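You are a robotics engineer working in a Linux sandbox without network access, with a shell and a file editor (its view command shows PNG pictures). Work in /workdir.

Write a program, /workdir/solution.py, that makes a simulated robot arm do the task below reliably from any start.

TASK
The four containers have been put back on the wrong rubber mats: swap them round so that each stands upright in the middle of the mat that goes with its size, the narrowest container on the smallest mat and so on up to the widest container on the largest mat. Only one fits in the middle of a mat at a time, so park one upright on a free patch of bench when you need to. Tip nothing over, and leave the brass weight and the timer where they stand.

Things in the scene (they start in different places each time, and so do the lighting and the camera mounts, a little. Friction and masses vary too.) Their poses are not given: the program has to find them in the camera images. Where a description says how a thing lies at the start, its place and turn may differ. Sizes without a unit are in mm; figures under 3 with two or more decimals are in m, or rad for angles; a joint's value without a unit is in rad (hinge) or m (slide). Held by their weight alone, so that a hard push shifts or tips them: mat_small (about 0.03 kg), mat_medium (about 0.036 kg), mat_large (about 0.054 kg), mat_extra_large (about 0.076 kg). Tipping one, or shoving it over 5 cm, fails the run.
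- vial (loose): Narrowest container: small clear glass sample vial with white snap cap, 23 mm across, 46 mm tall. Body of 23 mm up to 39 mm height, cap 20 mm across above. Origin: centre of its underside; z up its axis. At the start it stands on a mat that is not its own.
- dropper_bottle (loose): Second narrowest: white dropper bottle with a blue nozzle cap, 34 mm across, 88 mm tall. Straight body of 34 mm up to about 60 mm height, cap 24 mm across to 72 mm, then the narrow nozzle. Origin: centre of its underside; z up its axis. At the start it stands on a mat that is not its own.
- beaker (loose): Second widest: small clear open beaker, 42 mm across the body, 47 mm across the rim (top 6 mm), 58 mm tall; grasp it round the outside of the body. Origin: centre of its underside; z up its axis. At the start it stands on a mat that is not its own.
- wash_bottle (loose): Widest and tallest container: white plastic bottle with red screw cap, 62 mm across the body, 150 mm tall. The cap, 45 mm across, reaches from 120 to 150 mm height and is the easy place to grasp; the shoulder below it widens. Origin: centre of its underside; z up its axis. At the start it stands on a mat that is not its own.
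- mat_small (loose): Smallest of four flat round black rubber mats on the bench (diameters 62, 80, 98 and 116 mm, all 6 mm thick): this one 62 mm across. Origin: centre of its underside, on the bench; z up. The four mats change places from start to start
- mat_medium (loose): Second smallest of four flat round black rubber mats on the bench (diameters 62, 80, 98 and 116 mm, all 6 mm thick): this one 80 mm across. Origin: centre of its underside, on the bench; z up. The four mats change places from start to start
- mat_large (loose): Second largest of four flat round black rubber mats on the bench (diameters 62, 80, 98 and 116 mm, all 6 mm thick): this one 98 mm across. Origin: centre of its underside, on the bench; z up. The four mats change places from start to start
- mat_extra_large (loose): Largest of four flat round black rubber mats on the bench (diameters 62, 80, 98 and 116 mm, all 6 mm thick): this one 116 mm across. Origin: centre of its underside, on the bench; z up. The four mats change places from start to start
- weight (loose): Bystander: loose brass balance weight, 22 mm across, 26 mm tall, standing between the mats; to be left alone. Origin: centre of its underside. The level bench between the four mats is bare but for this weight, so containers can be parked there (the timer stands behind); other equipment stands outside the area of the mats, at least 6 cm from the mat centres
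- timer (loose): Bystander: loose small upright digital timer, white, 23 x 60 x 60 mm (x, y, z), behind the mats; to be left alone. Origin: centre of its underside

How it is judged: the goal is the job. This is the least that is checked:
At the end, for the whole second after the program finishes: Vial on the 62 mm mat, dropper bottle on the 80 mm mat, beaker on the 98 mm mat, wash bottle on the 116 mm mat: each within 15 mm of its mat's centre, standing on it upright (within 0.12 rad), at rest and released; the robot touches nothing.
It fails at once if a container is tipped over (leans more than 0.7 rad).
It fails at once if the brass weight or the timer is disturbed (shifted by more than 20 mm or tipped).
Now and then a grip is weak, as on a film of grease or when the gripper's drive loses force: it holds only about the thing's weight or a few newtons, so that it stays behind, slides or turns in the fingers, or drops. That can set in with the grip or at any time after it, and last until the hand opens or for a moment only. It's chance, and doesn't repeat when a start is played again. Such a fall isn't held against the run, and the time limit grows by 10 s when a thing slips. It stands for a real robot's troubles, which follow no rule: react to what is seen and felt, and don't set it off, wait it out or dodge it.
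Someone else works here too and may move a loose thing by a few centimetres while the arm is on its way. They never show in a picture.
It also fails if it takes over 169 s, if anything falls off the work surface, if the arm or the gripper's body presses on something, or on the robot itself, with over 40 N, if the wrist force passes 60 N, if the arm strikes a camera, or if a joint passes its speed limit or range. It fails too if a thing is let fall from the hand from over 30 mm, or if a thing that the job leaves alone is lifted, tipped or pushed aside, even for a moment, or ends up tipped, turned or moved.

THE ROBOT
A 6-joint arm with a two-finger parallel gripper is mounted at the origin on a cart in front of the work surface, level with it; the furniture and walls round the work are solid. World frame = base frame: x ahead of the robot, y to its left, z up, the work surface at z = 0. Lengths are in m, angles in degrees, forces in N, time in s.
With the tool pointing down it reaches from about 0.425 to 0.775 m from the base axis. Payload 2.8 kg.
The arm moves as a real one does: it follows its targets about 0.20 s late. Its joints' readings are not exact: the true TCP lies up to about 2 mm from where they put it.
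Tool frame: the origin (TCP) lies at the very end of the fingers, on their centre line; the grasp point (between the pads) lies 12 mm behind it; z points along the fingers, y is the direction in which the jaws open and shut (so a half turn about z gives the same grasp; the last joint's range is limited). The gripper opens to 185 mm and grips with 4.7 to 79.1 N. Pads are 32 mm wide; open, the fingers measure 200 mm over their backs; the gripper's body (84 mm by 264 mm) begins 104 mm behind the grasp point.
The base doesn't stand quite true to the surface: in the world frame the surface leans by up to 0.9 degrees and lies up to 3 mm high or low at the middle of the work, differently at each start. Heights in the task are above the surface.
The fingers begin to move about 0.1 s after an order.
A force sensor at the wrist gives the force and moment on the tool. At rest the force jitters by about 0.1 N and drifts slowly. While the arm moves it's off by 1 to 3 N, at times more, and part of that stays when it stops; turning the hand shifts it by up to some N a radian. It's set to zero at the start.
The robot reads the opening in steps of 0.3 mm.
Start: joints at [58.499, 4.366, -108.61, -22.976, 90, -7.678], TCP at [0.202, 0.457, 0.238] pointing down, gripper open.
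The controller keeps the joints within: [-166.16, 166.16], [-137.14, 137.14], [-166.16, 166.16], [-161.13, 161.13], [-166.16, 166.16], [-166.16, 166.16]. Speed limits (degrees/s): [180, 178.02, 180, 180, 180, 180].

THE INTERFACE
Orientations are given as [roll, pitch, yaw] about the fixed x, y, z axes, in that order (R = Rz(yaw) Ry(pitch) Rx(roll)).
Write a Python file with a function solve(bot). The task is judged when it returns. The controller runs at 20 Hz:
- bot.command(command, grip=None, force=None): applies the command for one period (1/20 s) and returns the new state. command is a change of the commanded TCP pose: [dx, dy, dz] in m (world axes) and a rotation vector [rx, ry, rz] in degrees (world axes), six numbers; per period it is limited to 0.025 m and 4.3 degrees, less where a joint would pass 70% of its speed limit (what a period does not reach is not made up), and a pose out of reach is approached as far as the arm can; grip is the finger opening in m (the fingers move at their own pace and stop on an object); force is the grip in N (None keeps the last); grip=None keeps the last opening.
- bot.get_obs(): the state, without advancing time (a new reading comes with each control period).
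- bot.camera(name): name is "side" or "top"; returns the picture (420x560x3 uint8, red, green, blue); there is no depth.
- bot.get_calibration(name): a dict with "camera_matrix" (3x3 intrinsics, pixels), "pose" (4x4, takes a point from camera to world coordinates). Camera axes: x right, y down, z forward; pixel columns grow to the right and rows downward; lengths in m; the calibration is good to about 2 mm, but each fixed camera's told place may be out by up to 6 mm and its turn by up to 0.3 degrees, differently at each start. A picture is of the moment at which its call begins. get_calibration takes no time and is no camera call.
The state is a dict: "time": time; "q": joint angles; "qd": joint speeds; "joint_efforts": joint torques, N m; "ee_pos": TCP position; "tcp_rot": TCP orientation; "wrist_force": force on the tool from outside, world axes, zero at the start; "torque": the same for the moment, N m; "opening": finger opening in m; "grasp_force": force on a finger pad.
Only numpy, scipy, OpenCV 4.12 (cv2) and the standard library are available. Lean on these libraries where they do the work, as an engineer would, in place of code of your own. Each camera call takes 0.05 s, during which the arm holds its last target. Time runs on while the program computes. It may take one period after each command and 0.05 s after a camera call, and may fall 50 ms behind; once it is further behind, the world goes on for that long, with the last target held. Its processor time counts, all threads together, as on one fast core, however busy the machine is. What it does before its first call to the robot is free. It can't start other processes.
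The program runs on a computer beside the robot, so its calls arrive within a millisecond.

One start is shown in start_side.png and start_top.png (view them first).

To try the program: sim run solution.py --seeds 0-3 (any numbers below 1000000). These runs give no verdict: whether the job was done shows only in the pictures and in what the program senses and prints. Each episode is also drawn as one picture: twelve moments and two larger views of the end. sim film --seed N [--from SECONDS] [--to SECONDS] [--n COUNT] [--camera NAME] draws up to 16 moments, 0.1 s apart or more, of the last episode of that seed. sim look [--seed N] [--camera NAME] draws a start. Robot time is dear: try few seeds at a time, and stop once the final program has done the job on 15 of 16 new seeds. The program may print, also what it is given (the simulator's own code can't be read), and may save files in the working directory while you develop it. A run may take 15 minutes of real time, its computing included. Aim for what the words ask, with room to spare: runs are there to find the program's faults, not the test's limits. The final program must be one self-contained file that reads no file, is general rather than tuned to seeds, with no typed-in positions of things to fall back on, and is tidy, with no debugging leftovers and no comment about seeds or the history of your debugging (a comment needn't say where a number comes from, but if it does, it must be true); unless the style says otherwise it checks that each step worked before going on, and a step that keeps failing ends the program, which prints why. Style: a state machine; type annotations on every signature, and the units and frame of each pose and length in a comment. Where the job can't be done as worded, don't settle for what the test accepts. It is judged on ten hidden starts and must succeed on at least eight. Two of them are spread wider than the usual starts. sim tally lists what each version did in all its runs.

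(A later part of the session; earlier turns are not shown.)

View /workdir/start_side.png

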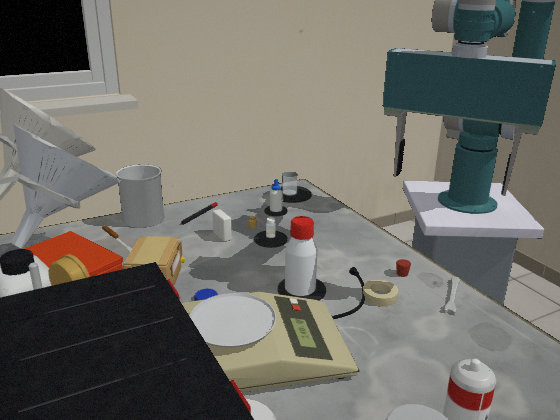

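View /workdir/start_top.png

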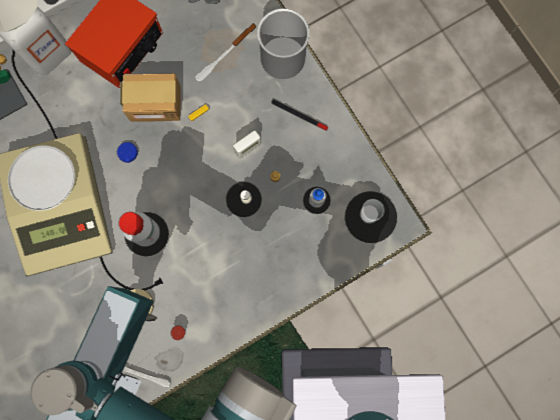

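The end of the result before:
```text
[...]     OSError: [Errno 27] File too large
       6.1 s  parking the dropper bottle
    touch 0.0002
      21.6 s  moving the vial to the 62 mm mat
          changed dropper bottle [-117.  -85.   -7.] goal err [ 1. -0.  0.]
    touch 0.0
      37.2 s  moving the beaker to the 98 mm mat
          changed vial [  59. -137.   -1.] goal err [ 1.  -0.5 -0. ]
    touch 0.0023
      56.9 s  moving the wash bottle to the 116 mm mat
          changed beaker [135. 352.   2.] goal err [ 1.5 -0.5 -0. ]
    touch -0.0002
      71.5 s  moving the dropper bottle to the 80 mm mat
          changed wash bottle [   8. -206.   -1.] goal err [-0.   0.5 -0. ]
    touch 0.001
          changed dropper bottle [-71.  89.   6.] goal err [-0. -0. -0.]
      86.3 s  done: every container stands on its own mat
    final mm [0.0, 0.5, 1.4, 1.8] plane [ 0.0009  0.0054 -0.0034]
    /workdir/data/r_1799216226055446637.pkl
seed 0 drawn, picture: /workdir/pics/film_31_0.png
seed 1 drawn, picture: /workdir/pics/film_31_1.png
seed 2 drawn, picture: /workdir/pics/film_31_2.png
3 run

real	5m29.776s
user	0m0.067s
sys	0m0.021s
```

```bash
cd /workdir; ls -la data/run*; cat > ld.py <<'E'
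import pickle,numpy as np
np.set_printoptions(suppress=True,linewidth=200)
def salvage(s):
    u=pickle._Unpickler(open(f'data/run{s}.pkl','rb'))
    try: return u.load()
    except Exception: pass
    for st in u.metastack:
        for x in st:
            if isinstance(x,list) and len(x)>500: return dict(log=x)
def show(log,t0,t1,step=1):
    for tag,o in [l for l in log if t0<=l[1]['time']<=t1][::step]: print(tag,round(o['time'],2),(o['ee_pos']*1000).round(1),round(o['opening']*1000,1),round(o['grasp_force'],1),o['wrist_force'].round(1),o['torque'].round(2))
E
python3 - <<'E'
from ld import *
import itertools
for s in (0,1,2):
    log=salvage(s)['log']
    for tag,g in itertools.groupby(log,lambda l:l[0]):
        g=[o for _,o in g];F=np.array([o['wrist_force'] for o in g])
        if s==0 or tag in('carry','set_down'): print(s,tag,round(g[0]['time'],1),round(g[-1]['time']-g[0]['time'],1),'dF',np.abs(F-F[0]).max(0).round(1),'open',[round(f(o['opening'] for o in g)*1000,1) for f in(min,max)],'gf',[round(f(o['grasp_force'] for o in g),1) for f in(min,max)])
log=salvage(0)['log'];show(log,10.5,19)
E
```

View /workdir/pics/film_31_0.png

```text
-rw-r--r-- 1 agent agent 67108864 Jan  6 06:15 data/run0.pkl
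-rw-r--r-- 1 agent agent 67108864 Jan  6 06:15 data/run1.pkl
-rw-r--r-- 1 agent agent 67108864 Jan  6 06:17 data/run2.pkl
0 calibrate 0.1 3.9 dF [4.3 3.9 1.3] open [184.7, 184.7] gf [0.0, 0.0]
0 withdraw 4.2 1.6 dF [3.6 1.2 1.2] open [184.7, 184.7] gf [0.0, 0.0]
0 approach 6.2 4.9 dF [5.1 2.6 1.5] open [123.9, 184.7] gf [0.0, 0.0]
0 grasp 11.2 1.3 dF [0.8 0.4 0.8] open [33.1, 123.9] gf [0.0, 15.0]
0 carry 12.6 4.1 dF [2.  0.9 4.1] open [31.5, 33.4] gf [3.0, 15.1]
0 set_down 16.8 1.1 dF [10.   2.3 31.5] open [31.5, 31.5] gf [14.9, 18.2]
0 release 17.9 0.7 dF [ 2.4  1.5 11.4] open [31.5, 61.8] gf [0.0, 15.8]
0 withdraw 18.7 3.1 dF [3.3 2.6 1.7] open [61.8, 62.1] gf [0.0, 0.0]
0 approach 21.9 4.8 dF [2.4 2.1 1.2] open [62.1, 112.9] gf [0.0, 0.0]
0 grasp 26.8 1.3 dF [0.3 0.4 0.3] open [22.2, 112.9] gf [0.0, 12.0]
0 carry 28.1 5.4 dF [3.8 1.4 1.1] open [22.2, 22.2] gf [12.0, 12.0]
0 set_down 33.5 1.8 dF [ 6.9  2.  10.4] open [22.2, 22.2] gf [12.0, 12.1]
0 release 35.4 0.6 dF [ 6.3  2.1 11.3] open [22.2, 50.9] gf [0.0, 12.1]
0 withdraw 36.0 3.5 dF [3.5 2.2 2. ] open [50.9, 50.9] gf [0.0, 0.0]
0 approach 39.7 4.6 dF [2.6 1.9 1. ] open [50.9, 123.9] gf [0.0, 0.0]
0 grasp 44.4 1.3 dF [0.3 0.2 0.5] open [33.4, 123.9] gf [0.0, 15.2]
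0 carry 45.7 3.4 dF [1.2 1.2 1.4] open [33.4, 33.4] gf [15.0, 15.0]
0 set_down 49.1 1.8 dF [14.3  1.2 28.1] open [33.4, 33.4] gf [15.0, 15.1]
0 release 50.9 0.7 dF [10.5  0.8 22.3] open [33.4, 61.8] gf [0.0, 15.1]
0 withdraw 51.6 3.4 dF [2.7 2.1 2.3] open [61.8, 62.1] gf [0.0, 0.0]
0 approach 55.2 3.5 dF [2.7 1.3 1.8] open [62.1, 135.1] gf [0.0, 0.0]
0 grasp 58.7 1.3 dF [1.2 0.4 0.3] open [44.9, 135.1] gf [0.0, 25.0]
0 carry 60.0 4.7 dF [2.3 1.1 4. ] open [44.9, 44.9] gf [25.0, 25.0]
0 set_down 64.8 1.7 dF [ 2.5  0.6 10.4] open [44.9, 44.9] gf [24.9, 25.0]
0 release 66.5 0.6 dF [2.8 0.7 8.8] open [44.9, 72.7] gf [0.0, 24.9]
0 withdraw 67.2 2.7 dF [2.5 2.4 2.1] open [73.0, 73.0] gf [0.0, 0.0]
0 approach 70.1 3.9 dF [2.4 1.9 1.2] open [73.0, 135.1] gf [0.0, 0.0]
0 grasp 74.0 1.3 dF [0.3 0.3 0.3] open [44.0, 135.1] gf [0.0, 12.0]
0 carry 75.4 3.8 dF [1.6 0.9 1.2] open [44.0, 44.0] gf [12.0, 12.0]
0 set_down 79.2 1.8 dF [ 6.1  2.3 11.8] open [44.0, 44.0] gf [12.0, 12.0]
0 release 81.0 0.6 dF [ 6.4  2.4 11.8] open [44.0, 72.7] gf [0.0, 12.0]
0 withdraw 81.7 3.0 dF [2.6 1.2 2.2] open [73.0, 73.0] gf [0.0, 0.0]
0 approach 84.8 3.8 dF [2.5 1.7 1.9] open [73.0, 135.1] gf [0.0, 0.0]
0 grasp 88.6 1.3 dF [0.4 0.1 0.2] open [44.9, 135.1] gf [0.0, 25.0]
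0 carry 90.0 3.6 dF [1.7 1.  3.4] open [44.9, 44.9] gf [25.0, 25.0]
0 set_down 93.7 1.8 dF [ 7.1  2.5 15.5] open [44.9, 44.9] gf [25.0, 25.0]
0 release 95.5 0.7 dF [ 5.9  3.3 13.9] open [44.9, 72.7] gf [0.0, 25.0]
0 withdraw 96.2 2.2 dF [2.6 1.4 2.1] open [73.0, 73.0] gf [0.0, 0.0]
1 carry 12.0 4.6 dF [1.5 1.4 2. ] open [33.1, 33.1] gf [15.0, 15.0]
1 set_down 16.6 1.6 dF [ 3.7  2.1 14.7] open [33.1, 33.1] gf [15.0, 15.1]
1 carry 28.0 4.6 dF [2.6 0.9 3.8] open [44.9, 44.9] gf [25.0, 25.0]
1 set_down 32.6 1.8 dF [4.  1.4 8.8] open [44.9, 44.9] gf [25.0, 25.1]
1 carry 44.7 3.0 dF [1.3 1.1 1.1] open [43.7, 43.7] gf [12.0, 12.0]
1 set_down 47.8 1.8 dF [ 8.5  0.7 14.8] open [43.7, 43.7] gf [12.0, 12.0]
1 carry 60.0 6.0 dF [2.4 3.8 1.2] open [22.2, 22.2] gf [2.2, 2.7]
1 set_down 66.0 2.2 dF [14.   0.6 24.2] open [22.2, 22.5] gf [2.2, 12.3]
1 carry 79.2 3.5 dF [1.7 1.2 1.2] open [33.4, 33.4] gf [15.0, 15.0]
1 set_down 82.7 1.8 dF [ 7.8  3.3 16.2] open [33.4, 33.4] gf [15.0, 15.1]
2 carry 12.3 3.3 dF [0.8 1.2 1.6] open [33.1, 33.1] gf [15.0, 15.0]
2 set_down 15.7 1.8 dF [ 3.5  0.8 15. ] open [33.1, 33.1] gf [15.0, 15.0]
2 carry 27.5 3.7 dF [1.3 1.5 1.6] open [22.2, 22.2] gf [12.0, 12.0]
2 set_down 31.2 1.9 dF [ 6.7  1.  12. ] open [22.2, 22.2] gf [12.0, 12.1]
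2 carry 43.7 7.5 dF [1.6 1.7 1.5] open [44.0, 44.0] gf [12.0, 12.0]
2 set_down 51.3 1.6 dF [3.6 2.2 9.7] open [44.0, 44.0] gf [12.0, 12.0]
2 carry 61.8 4.0 dF [1.5 1.3 3.5] open [44.9, 44.9] gf [25.0, 25.0]
2 set_down 65.8 1.8 dF [ 9.1  1.2 19.1] open [44.9, 44.9] gf [25.0, 25.1]
2 carry 77.7 3.1 dF [0.7 0.6 1.4] open [33.1, 33.1] gf [15.0, 15.0]
2 set_down 80.8 1.7 dF [12.6  4.8 23.2] open [33.1, 33.1] gf [15.0, 15.1]
approach 10.5 [686.3 201.5  76.7] 123.9 0.0 [-4.  -1.   0.9] [-0.03  0.15  0.  ]
approach 10.6 [686.5 201.5  64.8] 123.9 0.0 [-3.6 -1.1 -0.1] [-0.03  0.13  0.01]
approach 10.65 [686.1 201.4  59.1] 123.9 0.0 [-3.9 -1.2  0.1] [-0.04  0.17  0.01]
approach 10.7 [686.1 201.4  54. ] 123.9 0.0 [-3.5 -1.1  0.6] [-0.03  0.15 -0.  ]
approach 10.8 [686.  201.4  45.1] 123.9 0.0 [-4.5 -1.4 -0.4] [-0.04  0.15  0.  ]
approach 10.85 [685.8 201.3  41.8] 123.9 0.0 [-4.4 -1.1 -0.9] [-0.03  0.15 -0.  ]
approach 10.9 [685.8 201.3  39.5] 123.9 0.0 [-3.8 -0.9 -0.5] [-0.02  0.14  0.01]
approach 11.0 [686.1 201.4  37.6] 123.9 0.0 [-3.9 -0.8 -0.4] [-0.02  0.14  0.  ]
approach 11.05 [686.3 201.4  37.3] 123.9 0.0 [-3.9 -0.7 -0. ] [-0.03  0.14  0.01]
approach 11.1 [686.5 201.4  37.2] 123.9 0.0 [-4.1 -1.  -0. ] [-0.04  0.15  0.  ]
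approach 11.2 [686.5 201.5  37.1] 123.9 0.0 [-4.1 -0.7 -0. ] [-0.04  0.14  0.01]
grasp 11.25 [686.5 201.5  36.9] 123.9 0.0 [-4.1 -0.8 -0. ] [-0.03  0.15  0.  ]
grasp 11.3 [686.5 201.5  36.8] 123.9 0.0 [-4.2 -0.9  0.1] [-0.03  0.16  0.01]
grasp 11.35 [686.4 201.4  36.7] 119.8 0.0 [-4.4 -0.8  0. ] [-0.04  0.17  0.01]
grasp 11.4 [686.4 201.4  36.6] 112.3 0.0 [-4.3 -0.9  0.2] [-0.04  0.16  0.01]
grasp 11.45 [686.3 201.4  36.5] 103.6 0.0 [-4.3 -0.8 -0. ] [-0.03  0.15  0.01]
grasp 11.5 [686.3 201.4  36.5] 94.5 0.0 [-4.3 -0.7 -0.1] [-0.03  0.17  0.  ]
grasp 11.55 [686.3 201.4  36.4] 85.2 0.0 [-4.1 -0.7  0.1] [-0.04  0.16 -0.  ]
grasp 11.6 [686.3 201.4  36.4] 75.8 0.0 [-4.3 -0.8  0. ] [-0.03  0.16  0.  ]
grasp 11.65 [686.3 201.4  36.3] 66.5 0.0 [-4.2 -0.7  0.1] [-0.03  0.15  0.01]
grasp 11.7 [686.3 201.4  36.3] 57.1 0.0 [-4.2 -0.8 -0. ] [-0.04  0.17 -0.  ]
grasp 11.75 [686.3 201.4  36.3] 51.2 0.0 [-4.1 -0.9  0. ] [-0.03  0.14  0.  ]
grasp 11.8 [686.2 201.4  36.3] 49.0 0.0 [-4.  -0.7  0.1] [-0.03  0.15 -0.  ]
grasp 11.85 [686.2 201.4  36.3] 48.4 0.0 [-4.2 -0.8  0.1] [-0.02  0.15 -0.  ]
grasp 11.9 [686.3 201.4  36.3] 48.4 0.0 [-4.  -0.8 -0.1] [-0.04  0.15  0.01]
grasp 11.95 [686.3 201.4  36.3] 46.5 0.0 [-4.1 -0.8 -0.1] [-0.03  0.15  0.01]
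grasp 12.0 [686.2 201.4  36.3] 44.3 0.0 [-4.1 -0.7  0.1] [-0.03  0.15  0.  ]
grasp 12.05 [686.2 201.4  36.3] 41.5 0.0 [-4.2 -0.8 -0. ] [-0.04  0.14  0.01]
grasp 12.1 [686.2 201.4  36.3] 38.7 0.0 [-4.1 -0.8 -0.1] [-0.01  0.14  0.01]
grasp 12.15 [686.2 201.4  36.3] 35.9 0.0 [-4.1 -0.8  0. ] [-0.03  0.15  0.01]
grasp 12.2 [686.3 201.4  36.3] 33.4 3.9 [-3.3 -0.4  0.7] [ 0.04 -0.    0.  ]
grasp 12.25 [686.3 201.4  36.3] 33.1 15.0 [-3.9 -0.6  0.6] [-0.01  0.13  0.01]
grasp 12.3 [686.3 201.4  36.3] 33.1 15.0 [-4.  -0.6  0.6] [-0.01  0.11  0.  ]
grasp 12.35 [686.3 201.4  36.3] 33.1 15.0 [-3.9 -0.7  0.6] [-0.01  0.1   0.01]
grasp 12.4 [686.3 201.4  36.3] 33.1 15.0 [-4.  -0.6  0.8] [-0.01  0.12  0.01]
grasp 12.45 [686.2 201.4  36.3] 33.1 15.0 [-4.  -0.7  0.7] [-0.01  0.11 -0.  ]
grasp 12.5 [686.3 201.4  36.3] 33.1 15.0 [-3.9 -0.7  0.8] [-0.01  0.12  0.01]
grasp 12.55 [686.3 201.4  36.3] 33.1 8.4 [-3.6 -0.5  0.5] [0.01 0.03 0.  ]
carry 12.6 [686.3 201.4  36.3] 33.4 3.5 [-3.6 -0.6  0.3] [ 0.    0.08 -0.  ]
carry 12.65 [686.2 201.4  36.3] 33.4 3.1 [-3.8 -0.6  0.3] [-0.01  0.08 -0.  ]
carry 12.7 [686.3 201.4  36.3] 33.4 3.1 [-3.7 -0.5  0.2] [0.   0.07 0.01]
carry 12.8 [686.3 201.4  36.3] 33.4 3.1 [-3.8 -0.5  0.3] [-0.01  0.08 -0.01]
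carry 12.85 [686.3 201.4  36.3] 33.4 3.1 [-3.9 -0.6  0.3] [-0.01  0.09 -0.  ]
carry 12.9 [686.2 201.4  36.3] 33.4 3.1 [-3.3 -0.4  0.5] [0.01 0.01 0.  ]
carry 13.0 [684.8 201.1  37. ] 33.4 3.1 [-3.9 -1.  -0.6] [-0.02  0.13  0.  ]
carry 13.05 [684.5 201.1  38.5] 33.4 3.1 [-3.9 -0.9 -0.2] [-0.02  0.11  0.  ]
carry 13.1 [684.1 201.   40.3] 33.1 3.1 [-3.8 -0.4 -0.4] [-0.02  0.12  0.01]
carry 13.2 [684.4 201.1  44.4] 33.1 3.1 [-4.3 -0.8  0.1] [-0.04  0.18  0.  ]
carry 13.25 [685.  201.2  46.3] 33.1 3.1 [-4.1 -0.7  0.1] [-0.04  0.16 -0.  ]
carry 13.3 [685.4 201.3  47.8] 33.1 3.1 [-3.9 -1.  -0.2] [-0.04  0.16  0.01]
carry 13.4 [685.8 201.4  49.3] 33.1 3.1 [-4.3 -0.8 -0. ] [-0.04  0.17  0.01]
carry 13.45 [685.9 201.3  49.5] 33.1 3.1 [-4.4 -0.6  0. ] [-0.03  0.17  0.  ]
carry 13.5 [685.9 201.4  49.6] 33.1 3.1 [-4.3 -0.7 -0.2] [-0.04  0.19 -0.01]
carry 13.6 [686.  201.3  49.8] 33.1 3.1 [-4.4 -0.8 -0.2] [-0.03  0.18  0.01]
carry 13.65 [686.  201.4  49.8] 33.1 3.1 [-4.3 -0.7 -0.3] [-0.03  0.17  0.01]
carry 13.7 [686.  201.4  50. ] 33.1 3.1 [-4.2 -0.8 -0.5] [-0.05  0.17 -0.  ]
carry 13.8 [686.3 201.4  51.6] 33.1 3.1 [-3.8 -0.8  0.7] [-0.01  0.1  -0.01]
carry 13.85 [685.7 201.   52.1] 33.1 3.1 [-3.6 -0.3  0.4] [0.03 0.05 0.01]
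carry 13.9 [684.4 200.1  52.1] 33.1 3.1 [-3.4 -0.4  0.6] [0.05 0.   0.01]
carry 14.0 [678.7 196.4  51.2] 33.4 3.1 [-3.7 -0.2  1.1] [0.04 0.01 0.  ]
carry 14.05 [675.6 194.2  50.8] 33.1 3.0 [-3.9  0.1  0.2] [0.04 0.07 0.01]
carry 14.1 [672.7 191.8  50.6] 33.1 3.1 [-3.8  0.1  0.8] [0.06 0.06 0.01]
carry 14.2 [666.2 185.8  50.5] 33.1 3.1 [-4.  -0.6  0.1] [-0.02  0.11 -0.01]
carry 14.25 [663.1 182.9  50.5] 33.1 3.1 [-3.6 -0.6 -0.2] [0.  0.1 0. ]
carry 14.3 [660.3 180.1  50.6] 33.1 3.1 [-3.5 -0.   0.1] [0.02 0.08 0.01]
carry 14.4 [653.7 173.5  50.4] 33.1 3.1 [-3.8 -1.6 -0.2] [-0.06  0.15  0.  ]
carry 14.45 [650.7 170.6  50.4] 32.8 3.1 [-3.9 -0.4 -0.4] [-0.02  0.13  0.01]
carry 14.5 [647.8 167.7  50.5] 32.8 3.1 [-3.4  0.1  0.2] [-0.01  0.12 -0.  ]
carry 14.6 [641.4 161.2  50.6] 31.5 14.9 [-3.8 -0.6  0.8] [-0.05  0.12  0.01]
carry 14.65 [638.3 158.2  50.6] 31.5 14.7 [-3.8 -0.6  0.3] [-0.    0.11  0.  ]
carry 14.7 [635.3 155.4  50.5] 31.5 14.7 [-3.3 -0.3 -0.1] [ 0.01  0.09 -0.01]
carry 14.8 [628.2 149.3  50.5] 31.5 14.8 [-3.7 -0.7  1.4] [-0.01  0.08 -0.01]
carry 14.85 [624.9 146.8  50.5] 31.5 14.7 [-3.7 -0.5 -0.2] [-0.02  0.11  0.01]
carry 14.9 [621.4 144.6  50.5] 31.5 14.7 [-3.6 -0.9 -0.3] [-0.02  0.08  0.01]
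carry 15.0 [613.  141.1  50.4] 31.5 14.8 [-3.8 -0.9  0.8] [-0.02  0.07  0.  ]
carry 15.05 [609.  140.   50.5] 31.5 14.7 [-3.6 -1.   0.5] [-0.04  0.1   0.01]
carry 15.1 [605.  139.3  50.5] 31.5 14.7 [-3.2  0.   0.4] [-0.04  0.08  0.  ]
carry 15.2 [595.9 138.2  50.5] 31.5 14.8 [-3.4 -0.6  0.9] [-0.01  0.08 -0.  ]
carry 15.25 [591.8 137.7  50.5] 31.5 14.7 [-3.2 -0.  -0. ] [-0.01  0.09  0.01]
carry 15.3 [587.7 137.2  50.5] 31.5 14.7 [-3.3 -0.4 -0.4] [-0.01  0.08  0.01]
carry 15.4 [578.7 136.1  50.5] 31.5 14.8 [-3.3 -0.5  1.3] [-0.02  0.07  0.01]
carry 15.45 [574.6 135.7  50.5] 31.5 14.7 [-2.9  0.   0.3] [-0.01  0.1   0.  ]
carry 15.5 [570.5 135.4  50.5] 31.5 14.7 [-2.7 -0.9  0.1] [-0.04  0.09  0.01]
carry 15.6 [561.3 136.   50.5] 31.5 14.8 [-2.9 -0.8  1. ] [-0.03  0.08  0.  ]
carry 15.65 [557.1 136.6  50.5] 31.5 14.7 [-2.6 -1.3 -0.2] [-0.05  0.1   0.  ]
carry 15.7 [553.  137.8  50.5] 31.5 14.7 [-2.7 -0.4  0.3] [-0.03  0.07  0.01]
carry 15.8 [543.9 140.3  50.5] 31.5 14.8 [-3.  -0.1  1.2] [-0.04  0.06 -0.  ]
carry 15.85 [539.8 141.5  50.6] 31.5 14.7 [-2.7 -0.2  0.5] [-0.04  0.06  0.  ]
carry 15.9 [535.7 142.6  50.6] 31.5 14.7 [-2.2 -0.1  0.4] [-0.01  0.02  0.  ]
carry 16.0 [526.4 144.2  50.6] 31.5 14.9 [-2.9 -0.2  2.3] [-0.02  0.01  0.01]
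carry 16.05 [522.2 144.6  50.6] 31.5 14.8 [-2.5 -0.7  1.2] [-0.03  0.01  0.  ]
carry 16.1 [518.  145.1  50.6] 31.5 14.8 [-1.9 -0.2  1.1] [-0.01 -0.01  0.01]
carry 16.2 [508.7 145.4  50.6] 31.5 14.9 [-2.7 -0.6  1.9] [-0.03 -0.01  0.  ]
carry 16.25 [504.6 145.5  50.6] 31.5 14.9 [-2.3 -0.7  1.7] [-0.03 -0.    0.01]
carry 16.3 [500.8 145.7  50.6] 31.5 14.9 [-2.2 -0.7  1.7] [-0.02 -0.04  0.01]
carry 16.4 [493.9 146.   50.6] 31.5 15.0 [-3.  -0.6  3.4] [-0.02 -0.09  0.  ]
carry 16.45 [491.4 146.1  50.6] 31.5 15.0 [-2.6 -0.5  3.2] [-0.02 -0.11 -0.  ]
carry 16.5 [489.7 146.2  50.6] 31.5 15.0 [-2.1 -0.2  3.4] [-0.02 -0.11  0.01]
carry 16.6 [487.9 146.4  50.6] 31.5 15.1 [-1.9 -0.4  4. ] [-0.03 -0.17 -0.01]
carry 16.65 [487.5 146.4  50.6] 31.5 15.1 [-1.8 -0.3  4.3] [-0.03 -0.2  -0.  ]
carry 16.7 [487.3 146.4  50.6] 31.5 15.1 [-1.7 -0.2  4.5] [-0.05 -0.22  0.01]
set_down 16.8 [487.  146.4  50.6] 31.5 15.2 [-1.3 -0.3  5.2] [-0.03 -0.26 -0.  ]
set_down 16.85 [486.9 146.4  50.6] 31.5 15.2 [-1.3 -0.2  5.3] [-0.04 -0.28  0.01]
set_down 16.9 [486.9 146.4  50.6] 31.5 15.2 [-1.2 -0.2  5. ] [-0.03 -0.27 -0.01]
set_down 16.95 [486.9 146.4  50.6] 31.5 15.1 [-1.5 -0.4  4.1] [-0.04 -0.21  0.02]
set_down 17.0 [486.9 146.5  50.7] 31.5 14.9 [-2.  -0.3  2.3] [-0.03 -0.09  0.02]
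set_down 17.05 [487.  146.5  50.7] 31.5 15.1 [-3.4 -1.   5.3] [-0.18  0.36  0.  ]
set_down 17.1 [487.7 146.6  50.4] 31.5 16.3 [-7.5 -1.3 18.4] [-0.31  1.52  0.02]
set_down 17.15 [488.9 146.8  50.3] 31.5 17.4 [-10.8  -1.6  29.9] [-0.36  2.33  0.03]
set_down 17.2 [489.5 146.9  50. ] 31.5 18.2 [-11.3  -2.4  36.6] [-0.44  2.54  0.03]
set_down 17.25 [489.4 147.   50.1] 31.5 17.4 [-7.2 -2.4 28.4] [-0.53  1.28  0.01]
set_down 17.3 [488.9 146.9  50.3] 31.5 16.2 [ 1.3 -0.5 14.7] [-0.04 -1.07 -0.01]
set_down 17.35 [488.3 146.9  50.3] 31.5 15.8 [ 0.2 -0.1 10.9] [ 0.07 -0.7  -0.  ]
set_down 17.4 [487.8 146.8  50.4] 31.5 15.7 [-0.5 -0.   9.6] [ 0.09 -0.6   0.  ]
set_down 17.45 [487.6 146.8  50.4] 31.5 15.7 [-0.3  0.   9.8] [ 0.08 -0.6  -0.  ]
set_down 17.5 [487.6 146.7  50.4] 31.5 15.7 [-0.6 -0.1  9.5] [ 0.09 -0.53  0.01]
set_down 17.55 [487.6 146.8  50.4] 31.5 15.7 [-0.4 -0.1  9.5] [ 0.09 -0.54 -0.  ]
set_down 17.6 [487.6 146.7  50.4] 31.5 15.7 [-0.5 -0.2  9.4] [ 0.09 -0.54  0.01]
set_down 17.65 [487.6 146.7  50.4] 31.5 15.7 [-0.5 -0.2  9.4] [ 0.08 -0.53  0.  ]
set_down 17.7 [487.7 146.8  50.3] 31.5 16.2 [-2.1 -0.4 14.6] [ 0.01 -0.13  0.01]
set_down 17.75 [487.9 146.8  50.3] 31.5 16.7 [-7.3 -1.6 21.2] [-0.33  1.3   0.03]
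set_down 17.8 [487.9 146.9  50.2] 31.5 16.8 [-7.6 -2.3 22.7] [-0.52  1.4   0.02]
set_down 17.85 [488.  147.   50.2] 31.5 16.8 [-7.3 -2.6 22.2] [-0.6   1.31  0.02]
set_down 17.9 [487.9 146.9  50.3] 31.5 16.3 [-4.7 -2.1 16.5] [-0.51  0.58  0.01]
release 17.95 [487.6 146.9  50.3] 31.5 15.8 [-0.8 -1.5 11.1] [-0.37 -0.48  0.01]
release 18.0 [487.4 146.9  50.4] 31.5 15.6 [-0.6 -0.6  9.2] [-0.14 -0.54 -0.  ]
release 18.05 [486.5 146.8  49.7] 33.4 0.1 [-2.6 -0.3  0.4] [-0.02  0.06  0.01]
release 18.1 [485.7 146.8  49.1] 35.6 0.0 [-3.  -0.2  0. ] [-0.01  0.1   0.  ]
release 18.15 [485.3 146.8  48.8] 38.4 0.0 [-2.9 -0.1  0. ] [0.01 0.09 0.  ]
release 18.2 [485.2 146.8  48.7] 40.9 0.0 [-3.1 -0.2 -0.3] [-0.01  0.12  0.01]
release 18.25 [485.5 146.9  48.9] 43.7 0.0 [-3.2 -0.3 -0.3] [-0.01  0.1   0.01]
release 18.3 [486.1 146.9  49.3] 46.5 0.0 [-2.4 -0.3  0.1] [-0.01  0.09  0.01]
release 18.35 [486.6 147.   49.9] 49.3 0.0 [-2.7 -0.3  0.2] [-0.01  0.1   0.01]
release 18.4 [487.  147.1  50.3] 52.1 0.0 [-2.7 -0.1  0.2] [-0.02  0.09  0.01]
release 18.45 [487.3 147.1  50.5] 54.9 0.0 [-3.  -0.2  0.2] [-0.02  0.09  0.01]
release 18.5 [487.4 147.2  50.7] 57.7 0.0 [-2.9 -0.3  0.2] [-0.02  0.1   0.  ]
release 18.55 [487.5 147.2  50.8] 60.5 0.0 [-2.8 -0.1  0.3] [-0.02  0.1   0.01]
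release 18.6 [487.6 147.2  50.8] 61.5 0.0 [-3.  -0.1  0.3] [-0.02  0.1   0.02]
release 18.65 [487.7 147.2  50.9] 61.8 0.0 [-2.8 -0.  -0.1] [-0.01  0.11  0.01]
withdraw 18.7 [487.7 147.2  50.9] 61.8 0.0 [-2.7 -0.2  0.1] [-0.01  0.1   0.01]
withdraw 18.75 [487.7 147.2  51. ] 62.1 0.0 [-2.8 -0.2  0. ] [-0.02  0.1   0.01]
withdraw 18.8 [487.6 147.2  51.1] 62.1 0.0 [-2.8  0.  -0.2] [0.  0.1 0. ]
withdraw 18.85 [487.4 147.1  51.6] 62.1 0.0 [-2.9  0.  -0.6] [-0.01  0.09  0.01]
withdraw 18.9 [486.9 147.1  53.1] 62.1 0.0 [-2.7 -0.1 -1.1] [-0.01  0.1   0.  ]
withdraw 18.95 [486.5 147.   56.4] 62.1 0.0 [-2.8  0.2 -1.6] [-0.02  0.1   0.01]
withdraw 19.0 [486.4 147.   61.8] 62.1 0.0 [-3.2 -0.8 -1.5] [-0.01  0.11  0.01]
```

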